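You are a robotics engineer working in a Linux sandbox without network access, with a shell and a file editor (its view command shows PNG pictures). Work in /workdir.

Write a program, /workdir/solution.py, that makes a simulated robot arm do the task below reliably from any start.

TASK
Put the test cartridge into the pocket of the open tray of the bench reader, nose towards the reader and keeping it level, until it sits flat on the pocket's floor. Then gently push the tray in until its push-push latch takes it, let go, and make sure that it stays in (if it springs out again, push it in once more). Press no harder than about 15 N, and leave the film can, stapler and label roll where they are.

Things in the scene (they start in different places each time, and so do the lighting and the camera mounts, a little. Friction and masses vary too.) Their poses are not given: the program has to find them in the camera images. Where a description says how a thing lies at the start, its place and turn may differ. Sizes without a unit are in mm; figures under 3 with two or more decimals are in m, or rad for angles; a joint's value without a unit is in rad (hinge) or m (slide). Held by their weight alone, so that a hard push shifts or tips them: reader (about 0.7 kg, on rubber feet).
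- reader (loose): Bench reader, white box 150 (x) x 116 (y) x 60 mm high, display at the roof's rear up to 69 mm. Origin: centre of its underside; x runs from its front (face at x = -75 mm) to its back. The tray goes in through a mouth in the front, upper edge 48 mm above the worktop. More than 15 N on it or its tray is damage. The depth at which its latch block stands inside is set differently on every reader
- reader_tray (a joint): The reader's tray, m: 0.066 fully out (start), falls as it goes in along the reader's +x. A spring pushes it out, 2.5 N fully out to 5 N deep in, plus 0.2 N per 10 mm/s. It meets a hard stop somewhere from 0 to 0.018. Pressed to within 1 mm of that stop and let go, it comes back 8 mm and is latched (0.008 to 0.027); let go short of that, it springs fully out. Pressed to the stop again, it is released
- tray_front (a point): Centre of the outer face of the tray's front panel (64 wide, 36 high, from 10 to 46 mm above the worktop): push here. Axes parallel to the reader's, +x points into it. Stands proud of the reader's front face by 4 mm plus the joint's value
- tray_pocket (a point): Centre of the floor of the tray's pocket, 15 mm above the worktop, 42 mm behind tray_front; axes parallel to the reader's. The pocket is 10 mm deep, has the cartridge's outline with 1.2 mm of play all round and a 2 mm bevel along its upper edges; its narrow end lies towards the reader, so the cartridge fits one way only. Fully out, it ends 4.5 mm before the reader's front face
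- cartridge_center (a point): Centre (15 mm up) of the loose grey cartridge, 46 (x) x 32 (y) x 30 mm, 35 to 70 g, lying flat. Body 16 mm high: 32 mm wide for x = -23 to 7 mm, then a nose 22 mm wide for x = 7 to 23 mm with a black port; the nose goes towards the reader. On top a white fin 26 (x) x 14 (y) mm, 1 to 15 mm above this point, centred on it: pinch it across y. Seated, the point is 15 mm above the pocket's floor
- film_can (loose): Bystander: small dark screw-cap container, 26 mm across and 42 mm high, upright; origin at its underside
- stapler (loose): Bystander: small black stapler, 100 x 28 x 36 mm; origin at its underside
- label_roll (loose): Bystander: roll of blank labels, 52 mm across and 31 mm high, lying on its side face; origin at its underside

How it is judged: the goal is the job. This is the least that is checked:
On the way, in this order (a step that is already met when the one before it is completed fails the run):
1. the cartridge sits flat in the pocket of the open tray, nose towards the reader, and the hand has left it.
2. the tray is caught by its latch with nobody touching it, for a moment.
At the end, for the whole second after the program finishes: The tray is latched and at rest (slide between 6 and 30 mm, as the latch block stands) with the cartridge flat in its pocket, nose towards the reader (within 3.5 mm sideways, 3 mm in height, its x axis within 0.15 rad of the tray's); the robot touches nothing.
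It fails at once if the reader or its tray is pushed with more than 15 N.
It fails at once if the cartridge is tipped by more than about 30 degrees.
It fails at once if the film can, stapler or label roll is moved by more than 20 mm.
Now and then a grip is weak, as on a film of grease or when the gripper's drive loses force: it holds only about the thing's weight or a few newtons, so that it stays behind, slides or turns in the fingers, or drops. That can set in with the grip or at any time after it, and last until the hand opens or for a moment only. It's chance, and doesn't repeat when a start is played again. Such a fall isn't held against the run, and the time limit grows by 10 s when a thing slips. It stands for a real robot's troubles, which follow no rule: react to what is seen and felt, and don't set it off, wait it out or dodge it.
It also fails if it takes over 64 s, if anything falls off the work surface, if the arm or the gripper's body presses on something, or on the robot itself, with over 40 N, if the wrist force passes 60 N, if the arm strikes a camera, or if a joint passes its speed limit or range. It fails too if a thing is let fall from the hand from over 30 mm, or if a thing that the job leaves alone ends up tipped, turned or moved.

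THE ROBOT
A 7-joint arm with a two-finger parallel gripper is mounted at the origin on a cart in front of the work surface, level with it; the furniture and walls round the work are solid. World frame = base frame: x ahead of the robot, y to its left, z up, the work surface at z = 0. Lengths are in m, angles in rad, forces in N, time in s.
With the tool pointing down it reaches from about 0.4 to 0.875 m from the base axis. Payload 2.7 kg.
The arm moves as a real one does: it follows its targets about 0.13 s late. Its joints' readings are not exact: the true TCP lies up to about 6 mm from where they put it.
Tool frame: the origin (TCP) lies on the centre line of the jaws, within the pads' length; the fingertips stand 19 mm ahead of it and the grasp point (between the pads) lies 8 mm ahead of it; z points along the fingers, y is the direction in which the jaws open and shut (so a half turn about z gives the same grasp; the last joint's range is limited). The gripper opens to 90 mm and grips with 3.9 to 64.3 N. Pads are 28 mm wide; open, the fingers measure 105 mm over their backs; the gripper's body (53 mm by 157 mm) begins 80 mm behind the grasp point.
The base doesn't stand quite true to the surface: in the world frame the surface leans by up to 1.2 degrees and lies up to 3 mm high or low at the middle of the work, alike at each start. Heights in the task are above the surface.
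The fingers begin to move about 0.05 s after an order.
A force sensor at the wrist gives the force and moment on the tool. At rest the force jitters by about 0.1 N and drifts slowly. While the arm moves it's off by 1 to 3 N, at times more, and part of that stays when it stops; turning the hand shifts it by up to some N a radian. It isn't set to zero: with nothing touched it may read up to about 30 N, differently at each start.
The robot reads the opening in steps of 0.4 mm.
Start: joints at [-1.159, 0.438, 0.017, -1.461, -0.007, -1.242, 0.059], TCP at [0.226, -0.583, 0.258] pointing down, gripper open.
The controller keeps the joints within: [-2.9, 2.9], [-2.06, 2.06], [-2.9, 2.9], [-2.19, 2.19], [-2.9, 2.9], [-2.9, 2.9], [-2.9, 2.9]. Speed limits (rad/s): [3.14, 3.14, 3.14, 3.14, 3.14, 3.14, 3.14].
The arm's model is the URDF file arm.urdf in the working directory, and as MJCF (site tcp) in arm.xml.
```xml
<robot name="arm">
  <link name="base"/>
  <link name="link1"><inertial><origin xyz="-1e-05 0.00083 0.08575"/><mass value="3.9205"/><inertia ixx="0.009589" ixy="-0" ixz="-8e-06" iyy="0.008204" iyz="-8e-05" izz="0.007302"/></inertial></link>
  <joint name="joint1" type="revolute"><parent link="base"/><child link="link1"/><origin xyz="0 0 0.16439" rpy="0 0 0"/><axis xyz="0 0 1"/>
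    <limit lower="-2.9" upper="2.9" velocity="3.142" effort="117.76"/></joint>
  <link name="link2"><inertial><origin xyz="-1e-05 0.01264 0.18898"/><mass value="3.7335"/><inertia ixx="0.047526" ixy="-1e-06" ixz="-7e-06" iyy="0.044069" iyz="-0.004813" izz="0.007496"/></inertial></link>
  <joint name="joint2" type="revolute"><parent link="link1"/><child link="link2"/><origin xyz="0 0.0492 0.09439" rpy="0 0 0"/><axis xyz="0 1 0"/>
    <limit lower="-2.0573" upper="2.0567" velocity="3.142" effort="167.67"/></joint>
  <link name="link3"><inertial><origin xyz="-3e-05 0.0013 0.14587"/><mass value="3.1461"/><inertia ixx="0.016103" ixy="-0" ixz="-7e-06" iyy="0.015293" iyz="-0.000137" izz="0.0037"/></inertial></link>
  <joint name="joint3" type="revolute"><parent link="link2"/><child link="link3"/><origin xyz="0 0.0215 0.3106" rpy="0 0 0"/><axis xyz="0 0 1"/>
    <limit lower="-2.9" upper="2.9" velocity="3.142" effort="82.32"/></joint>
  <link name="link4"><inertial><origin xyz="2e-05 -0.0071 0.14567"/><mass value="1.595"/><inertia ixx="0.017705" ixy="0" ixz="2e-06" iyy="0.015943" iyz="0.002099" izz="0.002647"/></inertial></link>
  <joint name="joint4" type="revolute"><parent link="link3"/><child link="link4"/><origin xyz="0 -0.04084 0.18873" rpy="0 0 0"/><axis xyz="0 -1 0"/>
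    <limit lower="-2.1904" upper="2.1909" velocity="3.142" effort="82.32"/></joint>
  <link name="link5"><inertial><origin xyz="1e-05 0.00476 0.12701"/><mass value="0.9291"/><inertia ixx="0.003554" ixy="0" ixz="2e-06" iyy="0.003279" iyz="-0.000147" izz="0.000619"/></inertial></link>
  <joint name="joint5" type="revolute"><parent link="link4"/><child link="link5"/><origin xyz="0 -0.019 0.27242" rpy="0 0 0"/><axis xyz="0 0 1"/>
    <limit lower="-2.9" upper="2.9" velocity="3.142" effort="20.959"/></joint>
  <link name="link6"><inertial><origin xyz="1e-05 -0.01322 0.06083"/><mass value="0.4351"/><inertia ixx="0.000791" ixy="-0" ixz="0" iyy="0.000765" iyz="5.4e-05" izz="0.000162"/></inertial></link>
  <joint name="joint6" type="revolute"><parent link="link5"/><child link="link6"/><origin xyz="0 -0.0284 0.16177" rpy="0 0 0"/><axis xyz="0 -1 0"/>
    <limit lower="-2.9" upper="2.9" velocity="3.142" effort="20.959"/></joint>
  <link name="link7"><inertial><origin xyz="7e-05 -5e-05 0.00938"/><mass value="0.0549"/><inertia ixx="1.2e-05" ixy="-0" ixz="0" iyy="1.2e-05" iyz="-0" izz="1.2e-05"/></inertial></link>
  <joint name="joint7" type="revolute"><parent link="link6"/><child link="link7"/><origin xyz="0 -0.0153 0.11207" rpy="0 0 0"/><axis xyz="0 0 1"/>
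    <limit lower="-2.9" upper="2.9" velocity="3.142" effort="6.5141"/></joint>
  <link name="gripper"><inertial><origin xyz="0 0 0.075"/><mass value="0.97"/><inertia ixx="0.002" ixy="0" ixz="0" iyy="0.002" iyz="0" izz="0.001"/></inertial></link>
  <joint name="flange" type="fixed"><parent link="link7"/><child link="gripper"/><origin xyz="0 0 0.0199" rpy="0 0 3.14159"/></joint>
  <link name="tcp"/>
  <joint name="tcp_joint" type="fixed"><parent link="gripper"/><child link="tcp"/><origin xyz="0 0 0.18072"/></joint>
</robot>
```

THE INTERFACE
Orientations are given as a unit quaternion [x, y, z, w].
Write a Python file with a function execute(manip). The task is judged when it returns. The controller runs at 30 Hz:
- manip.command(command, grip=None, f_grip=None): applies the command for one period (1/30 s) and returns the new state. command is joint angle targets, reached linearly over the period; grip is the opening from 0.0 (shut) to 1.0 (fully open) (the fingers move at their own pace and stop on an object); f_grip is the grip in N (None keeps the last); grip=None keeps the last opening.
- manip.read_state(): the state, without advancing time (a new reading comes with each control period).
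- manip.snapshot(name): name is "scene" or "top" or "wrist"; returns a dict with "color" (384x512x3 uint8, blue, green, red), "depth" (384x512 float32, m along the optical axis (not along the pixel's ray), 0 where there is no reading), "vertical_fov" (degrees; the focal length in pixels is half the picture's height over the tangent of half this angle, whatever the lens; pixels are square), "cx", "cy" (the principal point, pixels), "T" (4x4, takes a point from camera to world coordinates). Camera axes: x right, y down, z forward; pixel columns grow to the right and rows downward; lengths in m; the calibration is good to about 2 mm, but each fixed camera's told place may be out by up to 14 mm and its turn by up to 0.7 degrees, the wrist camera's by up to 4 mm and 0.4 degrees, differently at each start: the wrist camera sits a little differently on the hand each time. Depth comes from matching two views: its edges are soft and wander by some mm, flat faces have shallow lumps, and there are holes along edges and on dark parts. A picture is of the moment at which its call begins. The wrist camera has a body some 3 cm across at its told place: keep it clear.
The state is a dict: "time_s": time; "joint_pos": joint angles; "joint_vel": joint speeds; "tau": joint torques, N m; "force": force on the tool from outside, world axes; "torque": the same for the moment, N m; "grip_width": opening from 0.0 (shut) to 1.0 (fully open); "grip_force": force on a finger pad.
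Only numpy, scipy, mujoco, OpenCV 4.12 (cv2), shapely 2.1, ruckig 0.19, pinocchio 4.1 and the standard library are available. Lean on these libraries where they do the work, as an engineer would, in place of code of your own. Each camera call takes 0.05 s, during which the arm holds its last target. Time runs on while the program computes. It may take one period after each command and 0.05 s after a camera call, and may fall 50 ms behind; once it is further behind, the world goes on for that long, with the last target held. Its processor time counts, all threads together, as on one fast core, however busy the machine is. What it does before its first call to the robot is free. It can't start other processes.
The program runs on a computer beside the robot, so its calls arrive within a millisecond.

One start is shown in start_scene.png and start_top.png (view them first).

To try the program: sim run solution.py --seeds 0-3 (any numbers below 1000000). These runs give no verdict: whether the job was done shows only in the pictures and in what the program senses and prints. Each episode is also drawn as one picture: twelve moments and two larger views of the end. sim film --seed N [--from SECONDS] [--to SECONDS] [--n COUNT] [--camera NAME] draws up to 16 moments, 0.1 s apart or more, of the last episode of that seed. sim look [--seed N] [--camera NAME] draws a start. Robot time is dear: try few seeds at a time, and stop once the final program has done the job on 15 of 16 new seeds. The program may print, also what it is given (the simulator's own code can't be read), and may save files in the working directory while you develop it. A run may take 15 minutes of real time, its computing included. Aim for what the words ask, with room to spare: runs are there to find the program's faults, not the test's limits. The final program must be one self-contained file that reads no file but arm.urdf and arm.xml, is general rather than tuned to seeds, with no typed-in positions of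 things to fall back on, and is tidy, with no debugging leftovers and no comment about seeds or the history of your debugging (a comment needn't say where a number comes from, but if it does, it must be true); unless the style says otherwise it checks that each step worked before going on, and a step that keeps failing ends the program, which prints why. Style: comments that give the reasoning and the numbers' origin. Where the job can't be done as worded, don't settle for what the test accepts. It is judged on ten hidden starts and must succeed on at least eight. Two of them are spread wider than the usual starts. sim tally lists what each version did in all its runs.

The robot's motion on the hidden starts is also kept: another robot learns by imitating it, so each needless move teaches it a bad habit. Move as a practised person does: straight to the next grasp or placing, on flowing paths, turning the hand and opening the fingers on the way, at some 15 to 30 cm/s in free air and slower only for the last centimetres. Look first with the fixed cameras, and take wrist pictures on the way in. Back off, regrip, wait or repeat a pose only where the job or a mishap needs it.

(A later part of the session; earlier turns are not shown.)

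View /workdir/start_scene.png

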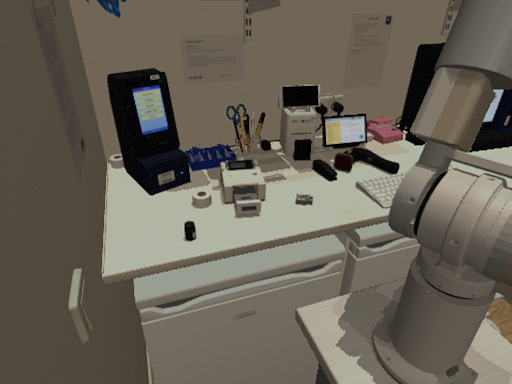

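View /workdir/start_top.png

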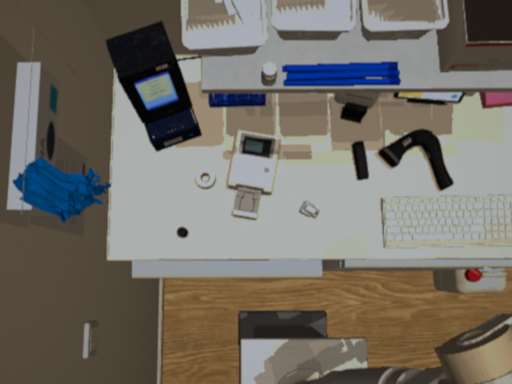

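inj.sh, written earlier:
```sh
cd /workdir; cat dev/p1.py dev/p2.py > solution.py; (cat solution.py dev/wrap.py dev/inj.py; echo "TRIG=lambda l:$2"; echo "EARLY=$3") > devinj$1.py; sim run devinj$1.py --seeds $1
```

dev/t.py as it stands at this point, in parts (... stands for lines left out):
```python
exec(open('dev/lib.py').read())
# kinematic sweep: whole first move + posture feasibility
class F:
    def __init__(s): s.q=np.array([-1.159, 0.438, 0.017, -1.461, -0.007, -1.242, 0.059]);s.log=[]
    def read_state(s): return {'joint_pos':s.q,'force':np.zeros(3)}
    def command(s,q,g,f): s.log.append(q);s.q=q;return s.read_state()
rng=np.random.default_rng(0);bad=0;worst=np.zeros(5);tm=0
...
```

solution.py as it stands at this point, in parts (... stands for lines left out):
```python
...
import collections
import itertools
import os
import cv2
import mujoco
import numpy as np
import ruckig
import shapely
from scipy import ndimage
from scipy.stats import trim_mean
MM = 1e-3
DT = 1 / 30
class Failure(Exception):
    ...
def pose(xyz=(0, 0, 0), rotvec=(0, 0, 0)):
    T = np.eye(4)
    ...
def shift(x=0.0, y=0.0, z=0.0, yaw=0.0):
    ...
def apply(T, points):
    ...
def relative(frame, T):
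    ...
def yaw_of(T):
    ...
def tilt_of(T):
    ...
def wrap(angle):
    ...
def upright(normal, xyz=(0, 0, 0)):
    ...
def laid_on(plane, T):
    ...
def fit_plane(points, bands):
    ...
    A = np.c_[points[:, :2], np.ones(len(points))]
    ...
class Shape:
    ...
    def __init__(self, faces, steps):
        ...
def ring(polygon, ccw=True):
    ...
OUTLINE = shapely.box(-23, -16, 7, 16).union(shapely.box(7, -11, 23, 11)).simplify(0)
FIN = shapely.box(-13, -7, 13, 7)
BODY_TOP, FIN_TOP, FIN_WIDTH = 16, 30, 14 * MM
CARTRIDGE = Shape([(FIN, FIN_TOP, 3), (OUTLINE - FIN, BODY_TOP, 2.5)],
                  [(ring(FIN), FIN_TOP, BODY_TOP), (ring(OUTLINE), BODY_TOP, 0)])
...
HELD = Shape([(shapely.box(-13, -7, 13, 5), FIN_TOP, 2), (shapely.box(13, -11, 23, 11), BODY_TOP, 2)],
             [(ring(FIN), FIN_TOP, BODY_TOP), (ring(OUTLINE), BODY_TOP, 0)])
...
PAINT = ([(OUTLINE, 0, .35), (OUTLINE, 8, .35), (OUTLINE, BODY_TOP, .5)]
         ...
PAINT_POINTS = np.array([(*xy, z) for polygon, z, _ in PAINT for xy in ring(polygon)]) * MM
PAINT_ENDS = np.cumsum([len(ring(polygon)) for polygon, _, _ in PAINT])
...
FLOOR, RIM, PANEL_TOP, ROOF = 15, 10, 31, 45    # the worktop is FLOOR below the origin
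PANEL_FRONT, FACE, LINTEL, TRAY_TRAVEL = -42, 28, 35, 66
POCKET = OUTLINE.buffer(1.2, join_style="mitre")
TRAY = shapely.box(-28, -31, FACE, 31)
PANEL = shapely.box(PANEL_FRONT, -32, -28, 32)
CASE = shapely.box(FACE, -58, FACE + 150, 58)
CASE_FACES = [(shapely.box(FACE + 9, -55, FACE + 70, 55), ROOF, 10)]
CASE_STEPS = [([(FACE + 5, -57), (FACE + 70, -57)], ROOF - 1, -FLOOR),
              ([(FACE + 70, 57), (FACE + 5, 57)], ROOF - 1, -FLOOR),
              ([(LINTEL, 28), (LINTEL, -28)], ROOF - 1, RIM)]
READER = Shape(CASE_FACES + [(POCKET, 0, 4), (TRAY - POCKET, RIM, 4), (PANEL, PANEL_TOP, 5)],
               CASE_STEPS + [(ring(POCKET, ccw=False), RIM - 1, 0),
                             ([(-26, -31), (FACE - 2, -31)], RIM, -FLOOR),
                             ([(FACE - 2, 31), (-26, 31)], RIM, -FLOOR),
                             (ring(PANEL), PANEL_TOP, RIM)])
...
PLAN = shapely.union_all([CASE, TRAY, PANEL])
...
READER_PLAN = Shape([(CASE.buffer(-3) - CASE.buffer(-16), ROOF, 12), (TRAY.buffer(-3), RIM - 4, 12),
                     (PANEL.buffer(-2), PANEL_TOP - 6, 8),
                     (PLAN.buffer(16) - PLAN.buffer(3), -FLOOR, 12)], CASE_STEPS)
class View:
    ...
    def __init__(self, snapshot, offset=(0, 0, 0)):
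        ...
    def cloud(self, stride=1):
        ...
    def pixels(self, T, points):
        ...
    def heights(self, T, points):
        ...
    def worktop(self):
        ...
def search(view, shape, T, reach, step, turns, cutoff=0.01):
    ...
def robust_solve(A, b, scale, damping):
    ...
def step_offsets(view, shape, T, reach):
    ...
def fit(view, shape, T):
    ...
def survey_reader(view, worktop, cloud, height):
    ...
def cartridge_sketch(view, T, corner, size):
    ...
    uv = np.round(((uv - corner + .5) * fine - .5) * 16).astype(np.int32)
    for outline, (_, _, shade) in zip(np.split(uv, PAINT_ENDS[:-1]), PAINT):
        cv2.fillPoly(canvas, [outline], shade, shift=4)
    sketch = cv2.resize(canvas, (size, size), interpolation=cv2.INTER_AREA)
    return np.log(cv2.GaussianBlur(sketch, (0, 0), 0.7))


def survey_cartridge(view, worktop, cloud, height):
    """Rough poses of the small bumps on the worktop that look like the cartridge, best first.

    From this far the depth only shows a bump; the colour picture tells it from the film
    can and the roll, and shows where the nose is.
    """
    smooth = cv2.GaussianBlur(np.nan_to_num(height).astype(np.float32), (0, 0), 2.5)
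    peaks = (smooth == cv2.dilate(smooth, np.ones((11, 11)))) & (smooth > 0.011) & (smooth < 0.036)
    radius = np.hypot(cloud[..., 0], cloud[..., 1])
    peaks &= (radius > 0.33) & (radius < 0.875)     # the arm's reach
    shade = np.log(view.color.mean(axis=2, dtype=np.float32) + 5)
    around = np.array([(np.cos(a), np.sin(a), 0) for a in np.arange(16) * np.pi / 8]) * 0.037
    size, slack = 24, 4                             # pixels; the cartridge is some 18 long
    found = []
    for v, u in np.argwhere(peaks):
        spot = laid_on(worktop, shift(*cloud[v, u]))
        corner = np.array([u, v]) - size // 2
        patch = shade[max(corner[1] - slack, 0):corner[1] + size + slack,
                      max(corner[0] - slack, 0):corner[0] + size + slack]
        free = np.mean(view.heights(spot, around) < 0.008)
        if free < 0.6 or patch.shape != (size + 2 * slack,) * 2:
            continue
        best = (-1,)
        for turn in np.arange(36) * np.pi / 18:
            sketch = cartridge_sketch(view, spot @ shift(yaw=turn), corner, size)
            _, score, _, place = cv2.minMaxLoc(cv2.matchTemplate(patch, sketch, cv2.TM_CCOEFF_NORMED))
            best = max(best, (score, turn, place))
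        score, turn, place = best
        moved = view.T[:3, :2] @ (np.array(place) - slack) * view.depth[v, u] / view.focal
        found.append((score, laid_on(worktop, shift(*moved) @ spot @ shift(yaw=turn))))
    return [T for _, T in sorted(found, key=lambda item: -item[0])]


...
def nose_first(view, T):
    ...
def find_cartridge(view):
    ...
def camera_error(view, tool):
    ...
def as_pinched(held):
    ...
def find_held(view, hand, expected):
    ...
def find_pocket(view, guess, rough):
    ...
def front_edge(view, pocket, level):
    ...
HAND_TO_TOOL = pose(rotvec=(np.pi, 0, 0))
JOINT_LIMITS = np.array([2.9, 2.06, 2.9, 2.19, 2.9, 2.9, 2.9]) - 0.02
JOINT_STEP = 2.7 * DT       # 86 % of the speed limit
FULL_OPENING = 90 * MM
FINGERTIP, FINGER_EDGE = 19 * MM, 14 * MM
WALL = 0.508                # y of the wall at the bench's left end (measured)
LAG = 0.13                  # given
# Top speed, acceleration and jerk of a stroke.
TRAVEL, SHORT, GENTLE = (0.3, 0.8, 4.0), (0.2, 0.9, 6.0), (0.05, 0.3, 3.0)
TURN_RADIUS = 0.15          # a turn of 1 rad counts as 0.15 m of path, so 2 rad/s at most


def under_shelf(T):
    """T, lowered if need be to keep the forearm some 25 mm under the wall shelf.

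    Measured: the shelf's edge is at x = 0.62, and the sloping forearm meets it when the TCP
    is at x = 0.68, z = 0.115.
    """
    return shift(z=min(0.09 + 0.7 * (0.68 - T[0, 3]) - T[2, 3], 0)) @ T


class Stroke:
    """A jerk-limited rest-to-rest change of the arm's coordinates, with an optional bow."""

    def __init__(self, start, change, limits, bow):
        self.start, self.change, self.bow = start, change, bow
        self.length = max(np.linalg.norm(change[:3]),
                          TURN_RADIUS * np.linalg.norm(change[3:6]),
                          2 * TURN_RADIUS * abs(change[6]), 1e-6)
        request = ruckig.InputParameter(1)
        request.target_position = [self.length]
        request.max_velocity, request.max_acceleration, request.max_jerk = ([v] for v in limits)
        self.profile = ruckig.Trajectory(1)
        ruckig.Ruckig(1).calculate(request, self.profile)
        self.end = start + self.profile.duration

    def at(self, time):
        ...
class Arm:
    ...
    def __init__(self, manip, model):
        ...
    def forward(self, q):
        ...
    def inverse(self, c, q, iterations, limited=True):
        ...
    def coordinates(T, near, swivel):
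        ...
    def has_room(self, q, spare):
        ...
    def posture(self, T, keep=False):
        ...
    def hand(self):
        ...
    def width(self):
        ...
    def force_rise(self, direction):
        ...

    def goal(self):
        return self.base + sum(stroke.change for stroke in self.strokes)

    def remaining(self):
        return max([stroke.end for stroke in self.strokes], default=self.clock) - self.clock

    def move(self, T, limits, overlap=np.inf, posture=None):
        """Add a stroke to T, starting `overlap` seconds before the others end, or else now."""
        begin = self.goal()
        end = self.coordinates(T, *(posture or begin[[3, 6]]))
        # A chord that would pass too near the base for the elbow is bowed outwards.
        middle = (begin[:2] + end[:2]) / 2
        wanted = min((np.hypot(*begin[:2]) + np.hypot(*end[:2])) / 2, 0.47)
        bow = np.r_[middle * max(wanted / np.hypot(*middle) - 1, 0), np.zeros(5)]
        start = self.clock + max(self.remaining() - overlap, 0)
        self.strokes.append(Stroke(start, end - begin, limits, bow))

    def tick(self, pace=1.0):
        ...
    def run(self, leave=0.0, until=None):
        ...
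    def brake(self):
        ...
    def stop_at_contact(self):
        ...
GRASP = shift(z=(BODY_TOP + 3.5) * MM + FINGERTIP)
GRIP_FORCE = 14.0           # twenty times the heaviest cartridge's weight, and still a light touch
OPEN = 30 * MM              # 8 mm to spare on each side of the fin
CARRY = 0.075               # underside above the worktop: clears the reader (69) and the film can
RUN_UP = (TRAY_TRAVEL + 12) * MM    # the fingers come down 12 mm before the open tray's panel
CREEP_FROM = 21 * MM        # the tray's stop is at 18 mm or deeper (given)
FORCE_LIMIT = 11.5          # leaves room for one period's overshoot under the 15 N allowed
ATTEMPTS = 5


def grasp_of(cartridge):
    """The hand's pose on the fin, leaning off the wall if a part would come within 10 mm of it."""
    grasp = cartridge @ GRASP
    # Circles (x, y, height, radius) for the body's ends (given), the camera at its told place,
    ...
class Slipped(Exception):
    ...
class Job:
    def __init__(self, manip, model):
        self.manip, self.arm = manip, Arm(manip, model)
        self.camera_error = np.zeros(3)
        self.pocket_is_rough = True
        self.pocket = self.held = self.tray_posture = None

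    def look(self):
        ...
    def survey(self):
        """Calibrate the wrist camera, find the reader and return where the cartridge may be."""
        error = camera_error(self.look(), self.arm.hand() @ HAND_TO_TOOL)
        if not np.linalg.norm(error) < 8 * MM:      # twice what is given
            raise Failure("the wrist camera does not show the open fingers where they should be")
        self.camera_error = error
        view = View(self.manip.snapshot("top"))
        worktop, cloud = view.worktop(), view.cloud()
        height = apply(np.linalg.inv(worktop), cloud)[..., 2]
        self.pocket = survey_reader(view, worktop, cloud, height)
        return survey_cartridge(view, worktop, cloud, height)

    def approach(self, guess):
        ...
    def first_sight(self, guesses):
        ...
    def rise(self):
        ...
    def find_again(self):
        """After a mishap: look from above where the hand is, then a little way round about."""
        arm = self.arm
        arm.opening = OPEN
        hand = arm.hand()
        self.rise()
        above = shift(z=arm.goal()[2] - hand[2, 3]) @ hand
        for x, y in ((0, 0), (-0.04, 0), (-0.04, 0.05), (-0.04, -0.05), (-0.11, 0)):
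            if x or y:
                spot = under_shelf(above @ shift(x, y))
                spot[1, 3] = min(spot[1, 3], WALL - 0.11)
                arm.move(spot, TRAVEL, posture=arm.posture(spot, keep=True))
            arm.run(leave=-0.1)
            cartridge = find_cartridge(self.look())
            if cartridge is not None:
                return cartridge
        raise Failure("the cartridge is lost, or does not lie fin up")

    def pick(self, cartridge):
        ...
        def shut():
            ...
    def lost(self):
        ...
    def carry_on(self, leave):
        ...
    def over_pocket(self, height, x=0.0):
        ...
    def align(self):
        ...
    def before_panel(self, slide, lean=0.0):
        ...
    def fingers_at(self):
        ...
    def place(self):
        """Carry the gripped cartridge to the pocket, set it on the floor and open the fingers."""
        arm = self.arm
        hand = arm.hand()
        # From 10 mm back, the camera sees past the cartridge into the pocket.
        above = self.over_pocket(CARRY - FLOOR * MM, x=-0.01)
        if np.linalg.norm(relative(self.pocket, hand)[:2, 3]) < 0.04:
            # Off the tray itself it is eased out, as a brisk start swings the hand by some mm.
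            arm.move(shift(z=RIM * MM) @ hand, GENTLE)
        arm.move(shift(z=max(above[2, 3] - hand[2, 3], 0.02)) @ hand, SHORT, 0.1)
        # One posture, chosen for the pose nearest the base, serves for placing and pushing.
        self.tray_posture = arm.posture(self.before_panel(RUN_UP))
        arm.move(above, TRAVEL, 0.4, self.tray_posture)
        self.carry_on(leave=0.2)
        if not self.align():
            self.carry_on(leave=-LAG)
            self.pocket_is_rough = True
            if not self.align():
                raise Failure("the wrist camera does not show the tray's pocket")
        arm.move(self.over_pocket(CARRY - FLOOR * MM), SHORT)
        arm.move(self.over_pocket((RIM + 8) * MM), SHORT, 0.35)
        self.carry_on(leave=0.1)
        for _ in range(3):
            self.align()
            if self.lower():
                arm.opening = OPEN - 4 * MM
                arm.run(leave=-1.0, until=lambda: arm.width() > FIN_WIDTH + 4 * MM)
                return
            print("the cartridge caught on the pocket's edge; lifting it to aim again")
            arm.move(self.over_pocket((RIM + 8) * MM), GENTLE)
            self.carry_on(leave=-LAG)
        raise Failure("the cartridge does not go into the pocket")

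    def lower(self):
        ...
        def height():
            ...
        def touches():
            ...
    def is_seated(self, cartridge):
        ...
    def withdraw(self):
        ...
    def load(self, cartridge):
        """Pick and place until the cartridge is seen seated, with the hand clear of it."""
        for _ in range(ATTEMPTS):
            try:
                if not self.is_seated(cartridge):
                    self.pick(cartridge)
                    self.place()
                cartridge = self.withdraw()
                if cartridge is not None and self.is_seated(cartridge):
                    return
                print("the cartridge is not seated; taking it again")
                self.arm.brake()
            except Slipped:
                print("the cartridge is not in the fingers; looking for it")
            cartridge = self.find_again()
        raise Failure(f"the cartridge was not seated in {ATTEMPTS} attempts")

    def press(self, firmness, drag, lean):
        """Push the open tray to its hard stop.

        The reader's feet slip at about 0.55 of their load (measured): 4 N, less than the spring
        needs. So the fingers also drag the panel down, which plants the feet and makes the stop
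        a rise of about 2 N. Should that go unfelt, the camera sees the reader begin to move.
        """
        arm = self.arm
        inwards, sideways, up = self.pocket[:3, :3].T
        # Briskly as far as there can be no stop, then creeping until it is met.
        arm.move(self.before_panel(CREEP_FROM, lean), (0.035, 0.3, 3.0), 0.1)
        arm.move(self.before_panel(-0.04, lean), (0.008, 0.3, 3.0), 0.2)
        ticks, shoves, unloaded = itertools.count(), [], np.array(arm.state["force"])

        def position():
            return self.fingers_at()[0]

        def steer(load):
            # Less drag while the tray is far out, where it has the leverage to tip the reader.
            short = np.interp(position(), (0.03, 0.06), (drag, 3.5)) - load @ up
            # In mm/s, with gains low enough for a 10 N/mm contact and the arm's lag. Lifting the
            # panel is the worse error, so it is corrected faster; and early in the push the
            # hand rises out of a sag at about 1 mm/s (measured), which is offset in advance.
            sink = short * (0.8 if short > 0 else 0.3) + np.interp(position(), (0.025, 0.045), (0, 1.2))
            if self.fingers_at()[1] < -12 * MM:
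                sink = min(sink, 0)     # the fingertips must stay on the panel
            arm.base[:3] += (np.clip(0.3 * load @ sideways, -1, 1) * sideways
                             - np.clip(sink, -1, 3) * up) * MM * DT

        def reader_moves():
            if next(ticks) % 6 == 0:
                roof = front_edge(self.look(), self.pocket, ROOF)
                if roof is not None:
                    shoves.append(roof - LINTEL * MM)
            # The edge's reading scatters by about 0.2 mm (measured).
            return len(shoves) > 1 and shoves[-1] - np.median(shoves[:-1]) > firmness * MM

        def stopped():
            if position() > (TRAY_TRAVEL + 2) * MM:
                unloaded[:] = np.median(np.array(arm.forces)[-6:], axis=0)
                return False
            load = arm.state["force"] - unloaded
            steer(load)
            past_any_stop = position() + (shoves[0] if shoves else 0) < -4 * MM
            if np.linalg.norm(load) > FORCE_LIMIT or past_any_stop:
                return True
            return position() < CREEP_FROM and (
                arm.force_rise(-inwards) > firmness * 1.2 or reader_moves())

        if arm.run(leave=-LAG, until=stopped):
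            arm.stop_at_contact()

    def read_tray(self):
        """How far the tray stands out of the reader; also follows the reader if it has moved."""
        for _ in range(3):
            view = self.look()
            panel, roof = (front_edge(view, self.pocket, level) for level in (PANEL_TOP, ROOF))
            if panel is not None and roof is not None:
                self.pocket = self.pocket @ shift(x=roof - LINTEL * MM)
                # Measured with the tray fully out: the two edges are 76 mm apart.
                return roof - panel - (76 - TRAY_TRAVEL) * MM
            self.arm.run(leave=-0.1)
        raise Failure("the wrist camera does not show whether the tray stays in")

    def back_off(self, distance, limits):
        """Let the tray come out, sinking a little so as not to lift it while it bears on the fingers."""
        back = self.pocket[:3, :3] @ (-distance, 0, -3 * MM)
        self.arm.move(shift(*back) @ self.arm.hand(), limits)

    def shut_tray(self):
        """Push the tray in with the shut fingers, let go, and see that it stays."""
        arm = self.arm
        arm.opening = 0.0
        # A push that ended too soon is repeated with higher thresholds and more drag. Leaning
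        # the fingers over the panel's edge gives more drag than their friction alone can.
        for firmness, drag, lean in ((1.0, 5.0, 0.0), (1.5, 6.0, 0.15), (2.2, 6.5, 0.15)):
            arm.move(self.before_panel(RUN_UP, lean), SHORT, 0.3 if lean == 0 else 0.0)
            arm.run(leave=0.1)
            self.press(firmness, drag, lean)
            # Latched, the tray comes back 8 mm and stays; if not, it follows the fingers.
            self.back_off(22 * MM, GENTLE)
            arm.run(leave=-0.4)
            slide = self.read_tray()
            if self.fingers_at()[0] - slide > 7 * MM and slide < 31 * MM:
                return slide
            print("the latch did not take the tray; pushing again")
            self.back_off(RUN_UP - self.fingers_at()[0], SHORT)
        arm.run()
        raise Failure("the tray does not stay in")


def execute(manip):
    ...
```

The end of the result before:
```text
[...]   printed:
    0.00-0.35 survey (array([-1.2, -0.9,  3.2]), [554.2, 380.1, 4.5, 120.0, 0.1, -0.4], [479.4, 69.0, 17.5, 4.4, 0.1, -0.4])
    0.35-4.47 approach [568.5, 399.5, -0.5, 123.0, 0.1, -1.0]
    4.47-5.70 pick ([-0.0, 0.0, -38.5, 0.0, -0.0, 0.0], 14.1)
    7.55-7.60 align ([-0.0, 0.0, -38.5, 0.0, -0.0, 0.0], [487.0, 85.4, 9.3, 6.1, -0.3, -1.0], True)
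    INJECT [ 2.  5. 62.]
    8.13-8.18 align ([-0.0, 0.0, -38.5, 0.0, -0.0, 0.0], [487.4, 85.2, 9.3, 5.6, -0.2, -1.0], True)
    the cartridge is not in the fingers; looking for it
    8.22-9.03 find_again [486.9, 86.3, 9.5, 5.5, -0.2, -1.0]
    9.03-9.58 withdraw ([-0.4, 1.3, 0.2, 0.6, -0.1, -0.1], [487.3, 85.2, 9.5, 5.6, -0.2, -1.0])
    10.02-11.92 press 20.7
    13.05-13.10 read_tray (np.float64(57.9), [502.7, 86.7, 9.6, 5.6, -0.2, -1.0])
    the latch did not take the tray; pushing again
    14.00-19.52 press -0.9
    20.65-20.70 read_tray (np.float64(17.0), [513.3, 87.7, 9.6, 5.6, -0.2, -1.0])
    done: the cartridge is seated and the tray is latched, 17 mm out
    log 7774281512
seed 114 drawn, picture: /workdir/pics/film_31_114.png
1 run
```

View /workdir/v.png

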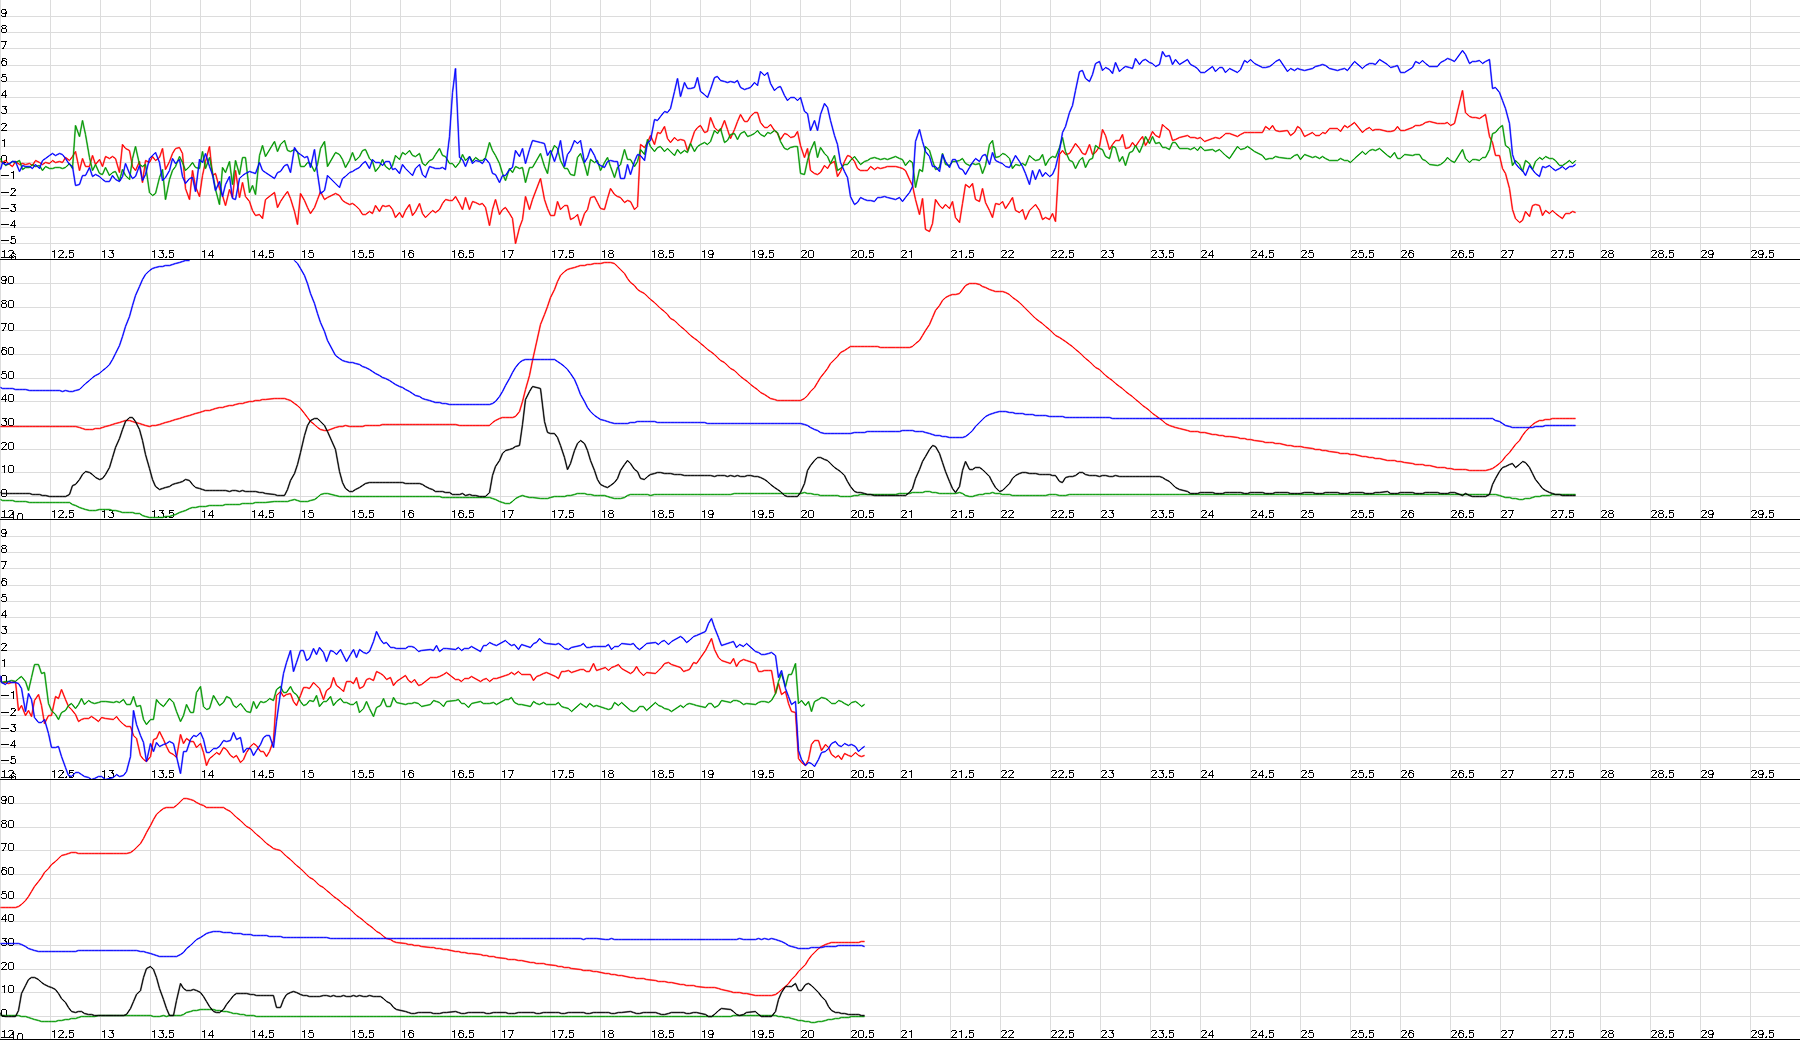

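```bash
cd /workdir; python3 - <<'E'
s=open('dev/p2.py').read()
a=s.index("    def press(self");b=s.index("    def read_tray")
s=s[:a]+'''    def load_on_fingers(self):
        """The force from the tray in the pocket's frame: -x is the spring's, +z the downward drag's."""
        return (self.arm.state["force"] - self.unloaded) @ self.pocket[:3, :3]

    def hold_down(self, drag):
        """Trim the hand's path for one period: drag the panel down by `drag` N, and not sideways.

        The reader's feet slip at about half of their load (measured), which is less than the
        spring needs. The drag plants them, whereas the slightest lift lets the reader slide.
        """
        slide, height = self.fingers_at()
        _, sideways, down = self.load_on_fingers()
        # Less drag while the tray is far out, where it has the leverage to tip the reader.
        short = np.interp(slide, (0.03, 0.06), (drag, 3.5)) - down
        # In mm/s, with gains low enough for a 10 N/mm contact and the arm's lag. After a
        # reversal the hand rises out of a sag at about 1 mm/s (measured); that is offset.
        sink = short * (0.8 if short > 0 else 0.3) + np.interp(slide, (0.025, 0.045), (0, 1.2))
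        sink = np.clip(sink, -1, 3 if height > -12 * MM else 0)     # stay on the panel
        trim = np.array([0, np.clip(0.3 * sideways, -1, 1), -sink]) * MM * DT
        self.arm.base[:3] += self.pocket[:3, :3] @ trim

    def press(self, firmness, drag, lean):
        """Push the open tray to its hard stop.

        The stop shows as a rise in force of 1 to 2 N before the reader's feet slip. Should that
        go unfelt, the camera sees the reader begin to move.
        """
        arm = self.arm
        # Briskly as far as there can be no stop, then creeping until it is met.
        arm.move(self.before_panel(CREEP_FROM, lean), (0.035, 0.3, 3.0), 0.1)
        arm.move(self.before_panel(-0.04, lean), (0.008, 0.3, 3.0), 0.2)
        arm.run(until=lambda: self.fingers_at()[0] < (TRAY_TRAVEL + 2) * MM)
        self.unloaded = np.median(np.array(arm.forces)[-7:], axis=0)
        ticks, shoves = itertools.count(), []

        def reader_moves():
            if next(ticks) % 6 == 0:
                lintel = front_edge(self.look(), self.pocket, ROOF)
                if lintel is not None:
                    shoves.append(lintel - LINTEL * MM)
            # The edge's reading scatters by about 0.2 mm (measured).
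            return len(shoves) > 1 and shoves[-1] - np.median(shoves[:-1]) > firmness * MM

        def stopped():
            self.hold_down(drag)
            slide = self.fingers_at()[0]
            past_any_stop = slide + (shoves[0] if shoves else 0) < -4 * MM
            if past_any_stop or np.linalg.norm(self.load_on_fingers()) > FORCE_LIMIT:
                return True
            return slide < CREEP_FROM and (arm.force_rise(-self.pocket[:3, 0]) > firmness * 1.2
                                           or reader_moves())

        arm.run(until=stopped)
        arm.stop_at_contact()

    def back_off(self, distance, limits, dwell):
        """Let the tray come out, still holding it down for as long as it bears on the fingers."""
        def follow():
            if self.load_on_fingers()[0] < -1.5:
                self.hold_down(3.5)

        back = self.pocket[:3, :3] @ (-distance, 0, -3 * MM)
        self.arm.move(shift(*back) @ self.arm.hand(), limits)
        self.arm.run(leave=-dwell, until=follow)

'''+s[b:]
a=s.index('    def back_off(self, distance, limits):');b=s.index("    def shut_tray")
s=s[:a]+s[b:]
s=s.replace("""            self.back_off(22 * MM, GENTLE)
            arm.run(leave=-0.4)
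""","""            self.back_off(22 * MM, GENTLE, dwell=0.4)
""").replace("self.fingers_at()[0], SHORT)\n        arm.run()\n","self.fingers_at()[0], SHORT, dwell=0.0)\n").replace("SHORT, 0.3 if lean == 0 else 0.0)","SHORT, 0.3)")
s=s.replace("self.tray_posture = None","self.tray_posture = self.unloaded = None").replace("ATTEMPTS = 5","ATTEMPTS = 6")
s=s.replace("""        return survey_cartridge(view, worktop, cloud, height)""","""        # Bumps further back than the hand can go under the shelf are furniture.
        return [T for T in survey_cartridge(view, worktop, cloud, height) if headroom(T) > 0.085]""")
a=s.index("def under_shelf");b=s.index("class Stroke")
s=s[:a]+'''def headroom(T):
    """The highest z for the TCP at T that keeps the forearm some 25 mm under the wall shelf.

    Measured: the forearm, sloping by 0.7, meets the shelf's edge when the TCP is at
    x = 0.68, z = 0.115.
    """
    return 0.09 + 0.7 * (0.68 - T[0, 3])


def under_shelf(T):
    return shift(z=min(headroom(T) - T[2, 3], 0)) @ T


'''+s[b:]
open('dev/p2.py','w').write(s)
s=open('dev/p1.py').read()
s=s.replace("""        if free < 0.6 or patch.shape != (size + 2 * slack,) * 2:
            continue
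""","""        if free < 0.6 or patch.shape != (size + 2 * slack,) * 2:
            continue
        # The fin is white; the can and the stapler are darker than any shadow makes it.
        if np.exp(shade[v - 2:v + 3, u - 2:u + 3].mean() - np.median(patch)) < 0.35:
            continue
""")
open('dev/p1.py','w').write(s)
E
cat dev/p1.py dev/p2.py > solution.py
cat > dev/t.py <<'E'
exec(open('dev/lib.py').read())
src=open('solution.py').read();a=src.index('def survey_cartridge');b=src.index('# ------',a)
src=src[a:b].replace("found.append((score, ","found.append((score+0j+1j*np.exp(shade[v - 2:v + 3, u - 2:u + 3].mean() - np.median(patch)), ").replace("return [T for _, T in sorted(found, key=lambda item: -item[0])]","return sorted(found,key=lambda i:-i[0].real)").replace("< 0.35","< 0.0")
exec(src)
for f,s in tops():
    v=View(s);wt=v.worktop();cl=v.cloud();h=apply(np.linalg.inv(wt),cl)[...,2]
    r=survey_reader(v,wt,cl,h);m=search(v,READER_PLAN,r,0.0001,1,(0,),.03)[1]
    print(f[-14:],round(m*1000,1),' | '.join('%.2f b%.2f (%d,%d,%d)'%(c.real,c.imag,*d6(T)[[0,1,3]]) for c,T in [x for x in survey_cartridge(v,wt,cl,h) if headroom(x[1])>.085][:4]))
E
OMP_NUM_THREADS=1 python3 dev/t.py; sh dev/inj.sh 114 "np.hypot(l[0],l[1])<0.10 and l[2]>.03" True
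```

```text
6917486227.pkl 6.9 0.92 b0.87 (554,-100,-59) | 0.68 b0.15 (671,-139,39) | 0.60 b1.00 (611,293,-110) | 0.58 b0.94 (597,259,59)
7013355715.pkl 8.1 0.95 b1.01 (452,-114,59) | 0.71 b0.13 (656,-141,10) | 0.63 b0.13 (559,-388,20) | 0.55 b0.17 (465,266,-140)
7064546320.pkl 8.3 0.74 b1.34 (542,-120,150) | 0.51 b0.20 (458,321,-179) | 0.49 b0.20 (526,-3,-150) | 0.41 b0.99 (594,289,140)
7071727093.pkl 6.6 0.96 b0.96 (528,-86,90) | 0.71 b0.16 (648,-107,19) | 0.65 b0.13 (562,-377,19) | 0.63 b0.98 (628,254,-160)
6047591468.pkl 8.5 0.74 b1.34 (542,-120,150) | 0.64 b0.15 (549,-357,19) | 0.50 b0.15 (456,324,-160) | 0.49 b0.19 (550,13,-160)
6050472383.pkl 6.9 0.94 b0.96 (530,-87,90) | 0.71 b0.16 (648,-108,19) | 0.64 b0.99 (625,259,-140) | 0.55 b0.16 (555,313,-140)
6184574901.pkl 8.6 0.77 b1.33 (540,-121,150) | 0.63 b0.22 (550,-359,19) | 0.63 b0.15 (562,22,39) | 0.50 b0.15 (456,324,-150)
6188024498.pkl 7.0 0.93 b0.96 (530,-88,90) | 0.72 b0.16 (648,-107,29) | 0.62 b0.99 (625,259,-140) | 0.56 b0.16 (555,315,-130)
6335126139.pkl 6.7 0.95 b0.96 (530,-87,90) | 0.70 b0.16 (649,-108,29) | 0.63 b0.98 (628,252,-160) | 0.56 b0.16 (555,315,-130)
6335283392.pkl 8.3 0.75 b1.23 (540,-120,150) | 0.63 b0.21 (549,-358,19) | 0.53 b0.18 (458,324,-160) | 0.50 b0.19 (550,13,39)
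6380138598.pkl 6.7 0.93 b0.96 (528,-88,90) | 0.71 b0.16 (648,-107,19) | 0.63 b0.98 (628,252,-160) | 0.63 b0.14 (563,-375,19)
6381667617.pkl 8.6 0.77 b1.33 (540,-121,150) | 0.63 b0.16 (550,-358,19) | 0.54 b0.24 (461,324,-170) | 0.49 b0.20 (551,13,-150)
6503428955.pkl 6.9 0.97 b0.96 (501,-98,140) | 0.71 b0.18 (650,-127,39) | 0.65 b0.14 (547,-370,20) | 0.57 b0.16 (478,348,-140)
6507245386.pkl 7.7 0.92 b0.92 (553,-99,-59) | 0.62 b0.15 (568,-373,19) | 0.61 b0.96 (616,288,-130) | 0.59 b0.22 (661,-145,-150)
6520391881.pkl 7.8 0.95 b1.02 (451,-116,59) | 0.63 b0.16 (575,-386,10) | 0.56 b0.21 (466,266,-140) | 0.53 b0.18 (615,-144,-179)
6974862891.pkl 8.0 0.95 b0.93 (585,-39,170) | 0.73 b0.16 (657,-134,-150) | 0.67 b0.16 (587,-373,9) | 0.60 b0.13 (555,-379,19)
6980606737.pkl 9.0 0.90 b1.00 (405,191,-170) | 0.64 b0.15 (659,-127,19) | 0.62 b1.00 (560,349,-110) | 0.58 b0.27 (477,-122,120)
6991911086.pkl 7.9 0.96 b0.98 (554,380,120) | 0.62 b0.15 (542,-388,19) | 0.61 b0.19 (627,-134,-160) | 0.59 b0.97 (530,223,39)
6993353092.pkl 7.5 0.93 b0.92 (504,417,-149) | 0.65 b0.88 (573,328,-149) | 0.57 b0.17 (586,-171,-169) | 0.49 b0.14 (495,-136,20)
7092276865.pkl 8.4 0.89 b0.92 (411,205,10) | 0.63 b0.16 (559,-393,19) | 0.58 b0.24 (426,-201,100) | 0.57 b1.00 (611,240,-179)
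7093790382.pkl 8.4 0.91 b1.00 (407,191,-170) | 0.73 b0.14 (672,-125,19) | 0.63 b1.00 (560,349,-110) | 0.58 b0.99 (575,331,179)
7098257473.pkl 8.2 0.93 b0.96 (553,379,120) | 0.63 b0.93 (563,237,-170) | 0.62 b0.16 (544,-388,19) | 0.60 b0.18 (627,-135,-160)
7103592868.pkl 7.7 0.92 b1.06 (484,413,100) | 0.60 b0.17 (494,-136,120) | 0.59 b1.00 (576,327,-120) | 0.57 b1.02 (551,299,39)
7248372256.pkl 7.4 0.94 b0.96 (554,380,120) | 0.62 b1.00 (562,236,-169) | 0.61 b0.18 (627,-134,-159) | 0.58 b0.16 (501,-185,130)
7263721932.pkl 7.7 0.93 b0.94 (505,417,-159) | 0.71 b0.19 (608,-168,10) | 0.66 b0.96 (576,326,-159) | 0.58 b0.17 (586,-172,-169)
7308045468.pkl 9.1 0.90 b1.00 (411,203,10) | 0.63 b0.16 (558,-394,20) | 0.56 b1.00 (611,239,-179) | 0.54 b0.16 (429,-196,120)
7721841330.pkl 7.6 0.93 b0.78 (505,417,-159) | 0.65 b0.92 (577,321,-169) | 0.64 b0.17 (547,-379,20) | 0.62 b0.16 (592,-169,20)
7774281512.pkl 7.4 0.94 b0.96 (554,380,120) | 0.62 b1.00 (562,236,-169) | 0.61 b0.18 (627,-134,-159) | 0.58 b0.16 (501,-185,130)
1916381548.pkl 7.2 0.93 b0.92 (553,-99,-59) | 0.68 b0.15 (671,-139,39) | 0.64 b0.15 (569,-372,19) | 0.58 b1.00 (611,293,-110)
2765862631.pkl 7.7 0.97 b0.96 (529,-87,90) | 0.68 b0.16 (645,-107,29) | 0.61 b1.01 (623,262,-130) | 0.57 b0.17 (557,313,-140)
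3618021642.pkl 8.0 0.77 b1.33 (540,-121,150) | 0.62 b0.15 (550,-358,19) | 0.53 b0.18 (458,323,-160) | 0.53 b0.19 (582,27,0)
seed 114: ran (13.87 s, 0.27 s of it while the program computed)
  peaks (forces smoothed over 0.04 s; joint_speed as a share of its limit): {'wrist_N': 1.66, 'joint_speed': 0.46}
  printed:
    0.00-0.30 survey (array([-1.2, -0.9,  3.2]), [553.6, 382.1, 4.4, 120.0, 0.2, -0.4], [477.9, 67.8, 17.4, 4.9, 0.2, -0.4])
    0.30-4.42 approach [568.4, 399.4, -0.5, 122.9, 0.1, -1.0]
    4.42-5.62 pick ([-0.0, 0.0, -38.5, 0.0, -0.0, 0.0], 14.1)
    INJECT [23. 91. 62.]
    7.50-7.55 align ([-0.0, 0.0, -38.5, 0.0, -0.0, 0.0], [487.3, 85.3, 9.1, 6.1, -0.2, -1.0], True)
    the cartridge is not in the fingers; looking for it
    7.78-12.30 find_again [415.4, 154.1, 0.0, -75.7, -17.7, -8.3]
    stopped: the arm cannot reach [0.404 0.149 0.036]
    log 7881519337
seed 114 drawn, picture: /workdir/pics/film_32_114.png
1 run
```

```bash
cd /workdir; python3 -c "
exec(open('dev/lib.py').read())
d=load('7881519337');print([(n,st['time_s']) for n,st,_ in d['snaps']])
im=[d['snaps'][i][2]['color'] for i in range(4,10)]
cv2.imwrite('v.png',np.vstack([np.hstack(im[:3]),np.hstack(im[3:])]))
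_f=fit
def fit(*a):
    r=_f(*a);print('   fit',d6(a[2]),d6(r[0]),r[1]);return r
for i in range(5,10): h,v=wview(d,i);print(d6(h));find_cartridge(v)
"
```

View /workdir/v.png

```text
[('wrist', 0.0), ('top', 0.1167), ('wrist', 4.3667), ('scene', 5.6167), ('wrist', 7.5), ('wrist', 8.2833), ('wrist', 9.1333), ('wrist', 10.05), ('wrist', 11.1667), ('wrist', 12.25)]
[483.06  85.24 116.41   5.36   0.18  -0.68]
   fit [554.9  219.95  -2.18 178.22  -0.52   2.79] [ 552.21  221.49   -4.13 -176.85    3.48   -7.14] 0.0718954248366013
   fit [451.57  88.56  10.37  94.58   1.8   -0.03] [449.91  87.31  10.07  98.73   3.76  -1.25] 0.28104575163398693
[445.46  82.87 119.54   5.76  -0.07  -0.58]
   fit [549.41 212.84  -0.33 175.66  -0.82  14.42] [ 545.73  212.75   -0.26 -175.3    -6.74   -0.85] 0.0457516339869281
   fit [417.77 163.1  -10.63 114.65  -0.74  -1.6 ] [418.92 164.57 -10.77 120.43   0.33  -1.39] 0.3137254901960784
   fit [406.6  157.58  -1.85 121.46   0.65  -0.02] [411.64 161.45  -0.55 123.89 -17.01 -12.25] 0.3202614379084967
   fit [403.54 170.74  -6.58 122.79  -0.19   1.01] [406.61 163.89  -3.74 128.66  -7.3   18.06] 0.29411764705882354
[440.31 132.21 119.72   5.86  -0.15  -0.53]
   fit [406.5  145.57  -2.23 -81.25   0.7    0.21] [407.63 151.67  -2.09 -82.23  -0.46  -2.87] 0.24836601307189543
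[450.52  33.41 117.96   5.76   0.11  -0.5 ]
   fit [419.78 163.45 -10.42 112.56  -0.97  -0.3 ] [417.23 164.87 -10.5  117.09   2.64   0.76] 0.29411764705882354
   fit [407.08 156.43  -1.9  -71.52  -0.18  -1.59] [412.49 156.96  -0.59 -83.93 -21.09  -8.71] 0.45751633986928103
[375.92  76.23 118.87   5.91  -0.03  -0.61]
   fit [418.21 162.83 -10.24 109.67   1.23  -0.95] [415.94 164.09 -10.16 108.7    5.22  -0.62] 0.32679738562091504
   fit [406.75 155.28  -1.6  -74.42  -0.64  -1.4 ] [415.41 154.14   0.01 -75.73 -17.7   -8.35] 0.5294117647058824
   fit [402.97 170.33  -6.45 103.97  -3.06  -1.5 ] [408.97 163.52  -3.07 120.84 -14.48  16.85] 0.3790849673202614
```

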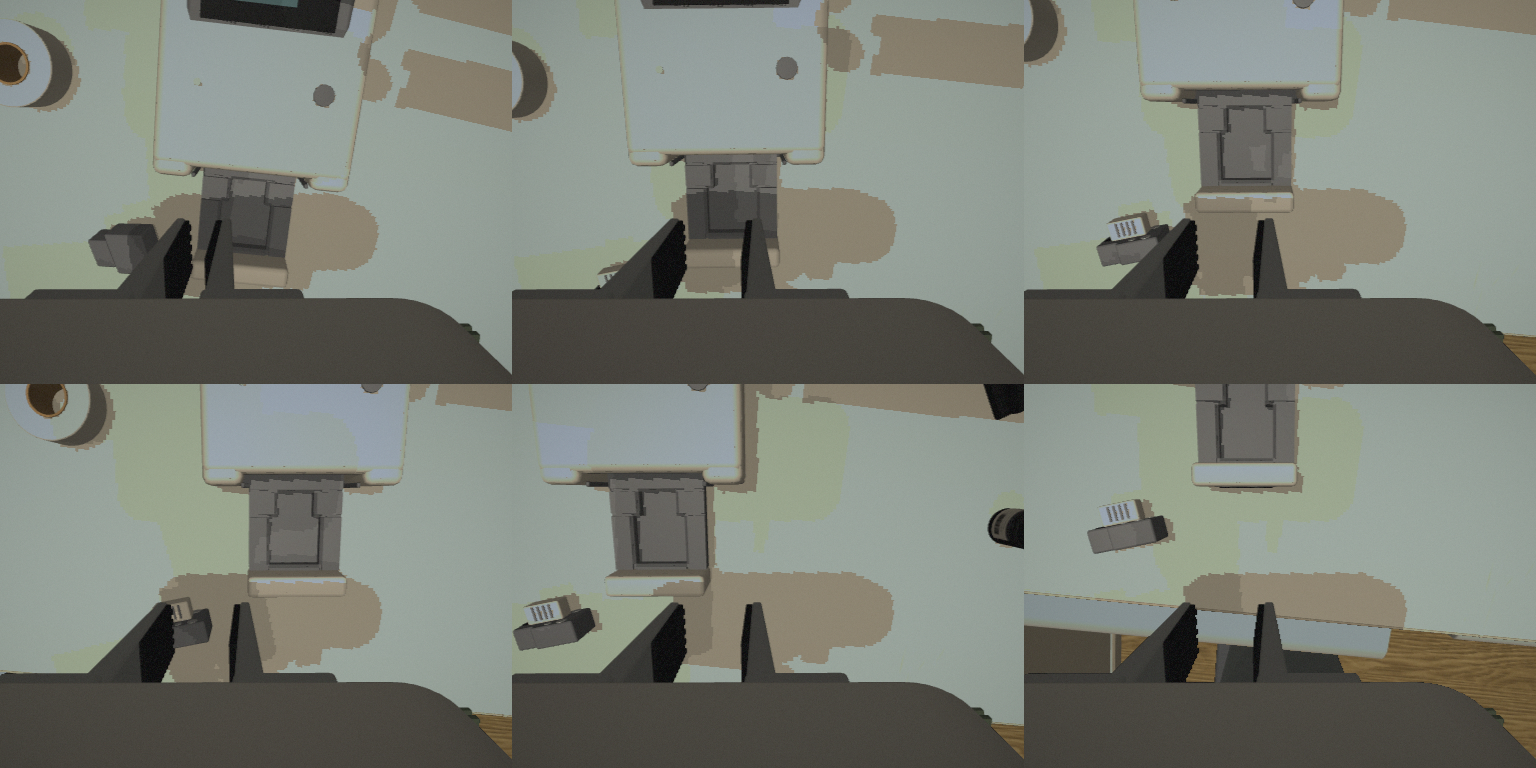

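```bash
cd /workdir; python3 - <<'E'
s=open('dev/p2.py').read()
s=s.replace("""        self.length = max(np.linalg.norm(change[:3]),
""","""        self.length = max(np.linalg.norm((change + 4 * bow)[:3]), np.linalg.norm((change - 4 * bow)[:3]),
""")
a=s.index("    def move(self, T");b=s.index("    def tick(")
s=s[:a]+'''    def move(self, T, limits, overlap=np.inf, posture=None, corner=None):
        """Add a stroke to T, starting `overlap` seconds before the others end, or else now.

        With a corner (x, y) the path is a parabola that sets off towards it and arrives from it.
        """
        begin = self.goal()
        end = self.coordinates(T, *(posture or begin[[3, 6]]))
        chord = (begin[:2] + end[:2]) / 2
        middle = chord if corner is None else (chord + corner) / 2
        # A path that would pass too near the base for the elbow is bowed outwards.
        wanted = min((np.hypot(*begin[:2]) + np.hypot(*end[:2])) / 2, 0.47)
        if corner is None and np.hypot(*middle) < wanted:
            middle = middle * wanted / np.hypot(*middle)
        start = self.clock + max(self.remaining() - overlap, 0)
        self.strokes.append(Stroke(start, end - begin, limits, np.r_[middle - chord, np.zeros(5)]))

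'''+s[b:]
s=s.replace("""        arm.move(above, TRAVEL, 0.4, self.tray_posture)
""","""        # From beside the reader it goes round the corner: a fall onto an edge would overturn it.
        x, y = relative(self.pocket, hand)[:2, 3]
        corner = (self.pocket @ shift(-0.02, y))[:2, 3] if x > 0 and abs(y) > 0.06 else None
        arm.move(above, TRAVEL, 0.4, self.tray_posture, corner)
""")
s=s.replace("((0, 0), (-0.04, 0), (-0.04, 0.05), (-0.04, -0.05), (-0.11, 0))","((0, 0), (-0.08, 0), (-0.04, 0.06), (-0.04, -0.06))")
s=s.replace("""                spot[1, 3] = min(spot[1, 3], WALL - 0.11)
""","""                spot[1, 3] = min(spot[1, 3], WALL - 0.11)
                spot[:2, 3] *= max(1, 0.38 / np.hypot(*spot[:2, 3]))    # within the arm's reach
""")
s=s.replace('print("the cartridge is not in the fingers; looking for it")','print("the grip failed or the cartridge slipped out; looking for it")')
open('dev/p2.py','w').write(s)
E
cat dev/p1.py dev/p2.py > solution.py
cat > dev/t.py <<'E'
exec(open('dev/lib.py').read())
_f=fit;res=[]
def fit(*a):
    r=_f(*a);res.append(r[1]);return r
out=[]
for f in sorted(glob.glob('data/r_*')):
    d=pickle.load(open(f,'rb'));ev=d['ev']
    for i,(n,st,s) in enumerate(d['snaps']):
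        last=[e for e,t in ev if t<=st['time_s']+1e-6][-1]
        if n=='wrist' and last in('approach','find_again'):
            res.clear();find_cartridge(wview(d,i)[1]);r=sorted(res)[::-1]+[0,0];out.append('%s:%.2f/%.2f'%(last[0],r[0],r[1]))
print(out)
E
python3 dev/t.py
sh dev/inj.sh 114 "np.hypot(l[0],l[1])<0.13 and l[2]>.03" True; sh dev/inj.sh 129 "np.hypot(l[0],l[1])<0.11 and l[2]>.05" False
```

```text
['a:0.84/0.00', 'f:0.75/0.00', 'a:0.87/0.00', 'f:0.63/0.00', 'a:0.86/0.00', 'f:0.32/0.00', 'f:0.00/0.00', 'a:0.76/0.00', 'a:0.88/0.00', 'a:0.86/0.00', 'a:0.76/0.00', 'a:0.84/0.00', 'a:0.77/0.00', 'a:0.61/0.00', 'a:0.61/0.00', 'a:0.89/0.00', 'a:0.88/0.25', 'f:0.77/0.21', 'f:0.77/0.16', 'a:0.76/0.00', 'a:0.80/0.00', 'a:0.92/0.00', 'a:0.75/0.00', 'f:0.85/0.00', 'a:0.79/0.00', 'a:0.84/0.00', 'a:0.93/0.00', 'a:0.83/0.00', 'f:0.78/0.16', 'a:0.92/0.00', 'f:0.22/0.00', 'f:0.29/0.21', 'f:0.29/0.24', 'f:0.31/0.22', 'f:0.47/0.27', 'a:0.75/0.00', 'f:0.75/0.32', 'a:0.67/0.00', 'f:0.84/0.31', 'a:0.90/0.36', 'a:0.92/0.00', 'f:0.80/0.31', 'a:0.88/0.00', 'f:0.28/0.07', 'f:0.32/0.31', 'f:0.25/0.00', 'f:0.46/0.29', 'f:0.53/0.38']
seed 114: ran (14.01 s, 0.21 s of it while the program computed)
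  peaks (forces smoothed over 0.04 s; joint_speed as a share of its limit): {'wrist_N': 1.65, 'joint_speed': 0.31}
  printed:
    0.00-0.31 survey (array([-1.2, -0.9,  3.2]), [555.5, 381.5, 4.5, 120.0, 0.1, -0.4], [475.7, 68.4, 17.3, 5.8, 0.1, -0.4])
    0.31-4.59 approach [568.5, 399.6, -0.4, 123.1, 0.1, -1.0]
    4.59-5.79 pick ([-0.0, 0.0, -38.5, 0.0, -0.0, 0.0], 14.1)
    INJECT [ -7. 123.  61.]
    the grip failed or the cartridge slipped out; looking for it
    stopped: the cartridge is lost, or does not lie fin up
    log 7989030729
seed 114 drawn, picture: /workdir/pics/film_33_114.png
1 run
seed 129: ran (18.62 s, 0.21 s of it while the program computed)
  peaks (forces smoothed over 0.04 s; joint_speed as a share of its limit): {'wrist_N': 10.74, 'joint_speed': 0.65}
  printed:
    0.00-0.25 survey (array([-1.3, -2.7,  2. ]), [585.3, -39.5, 1.4, 170.0, 0.1, -0.5], [475.7, 82.1, 17.5, 10.5, 0.1, -0.5])
    0.25-3.20 approach [590.0, -32.7, -5.6, 173.7, -0.4, -0.9]
    3.20-4.20 pick ([-0.1, 0.0, -38.1, 0.0, 0.0, 0.0], 14.1)
    INJECT [  17. -107.   62.]
    the grip failed or the cartridge slipped out; looking for it
    6.18-6.77 find_again [498.7, 11.2, -5.2, 85.6, 0.1, -0.8]
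    6.77-7.88 approach [499.4, 11.1, -5.1, 87.2, -0.0, -0.8]
    6.77-8.85 pick ([0.2, 0.0, -38.1, 0.0, -0.0, 0.0], 14.1)
    10.25-10.30 align ([0.2, 0.0, -38.1, 0.0, -0.0, 0.0], [478.5, 84.1, 10.2, 10.7, 0.2, -0.9], True)
    10.83-10.88 align ([0.2, 0.0, -38.1, 0.0, -0.0, 0.0], [478.7, 83.8, 10.2, 11.1, 0.1, -0.9], True)
    10.88-12.12 lower (np.True_, [0.0, 0.1, -0.1, 0.0, 0.0, -0.0])
    12.25-12.97 withdraw ([0.4, -0.5, 0.2, 0.4, -0.1, 0.2], [478.3, 83.7, 10.1, 10.8, 0.2, -0.9])
    13.40-16.08 press 16.3
    17.22-17.27 read_tray (np.float64(25.1), [478.8, 83.8, 10.1, 10.8, 0.2, -0.9])
    done: the cartridge is seated and the tray is latched, 25 mm out
    log 8029324457
seed 129 drawn, picture: /workdir/pics/film_34_129.png
1 run
```

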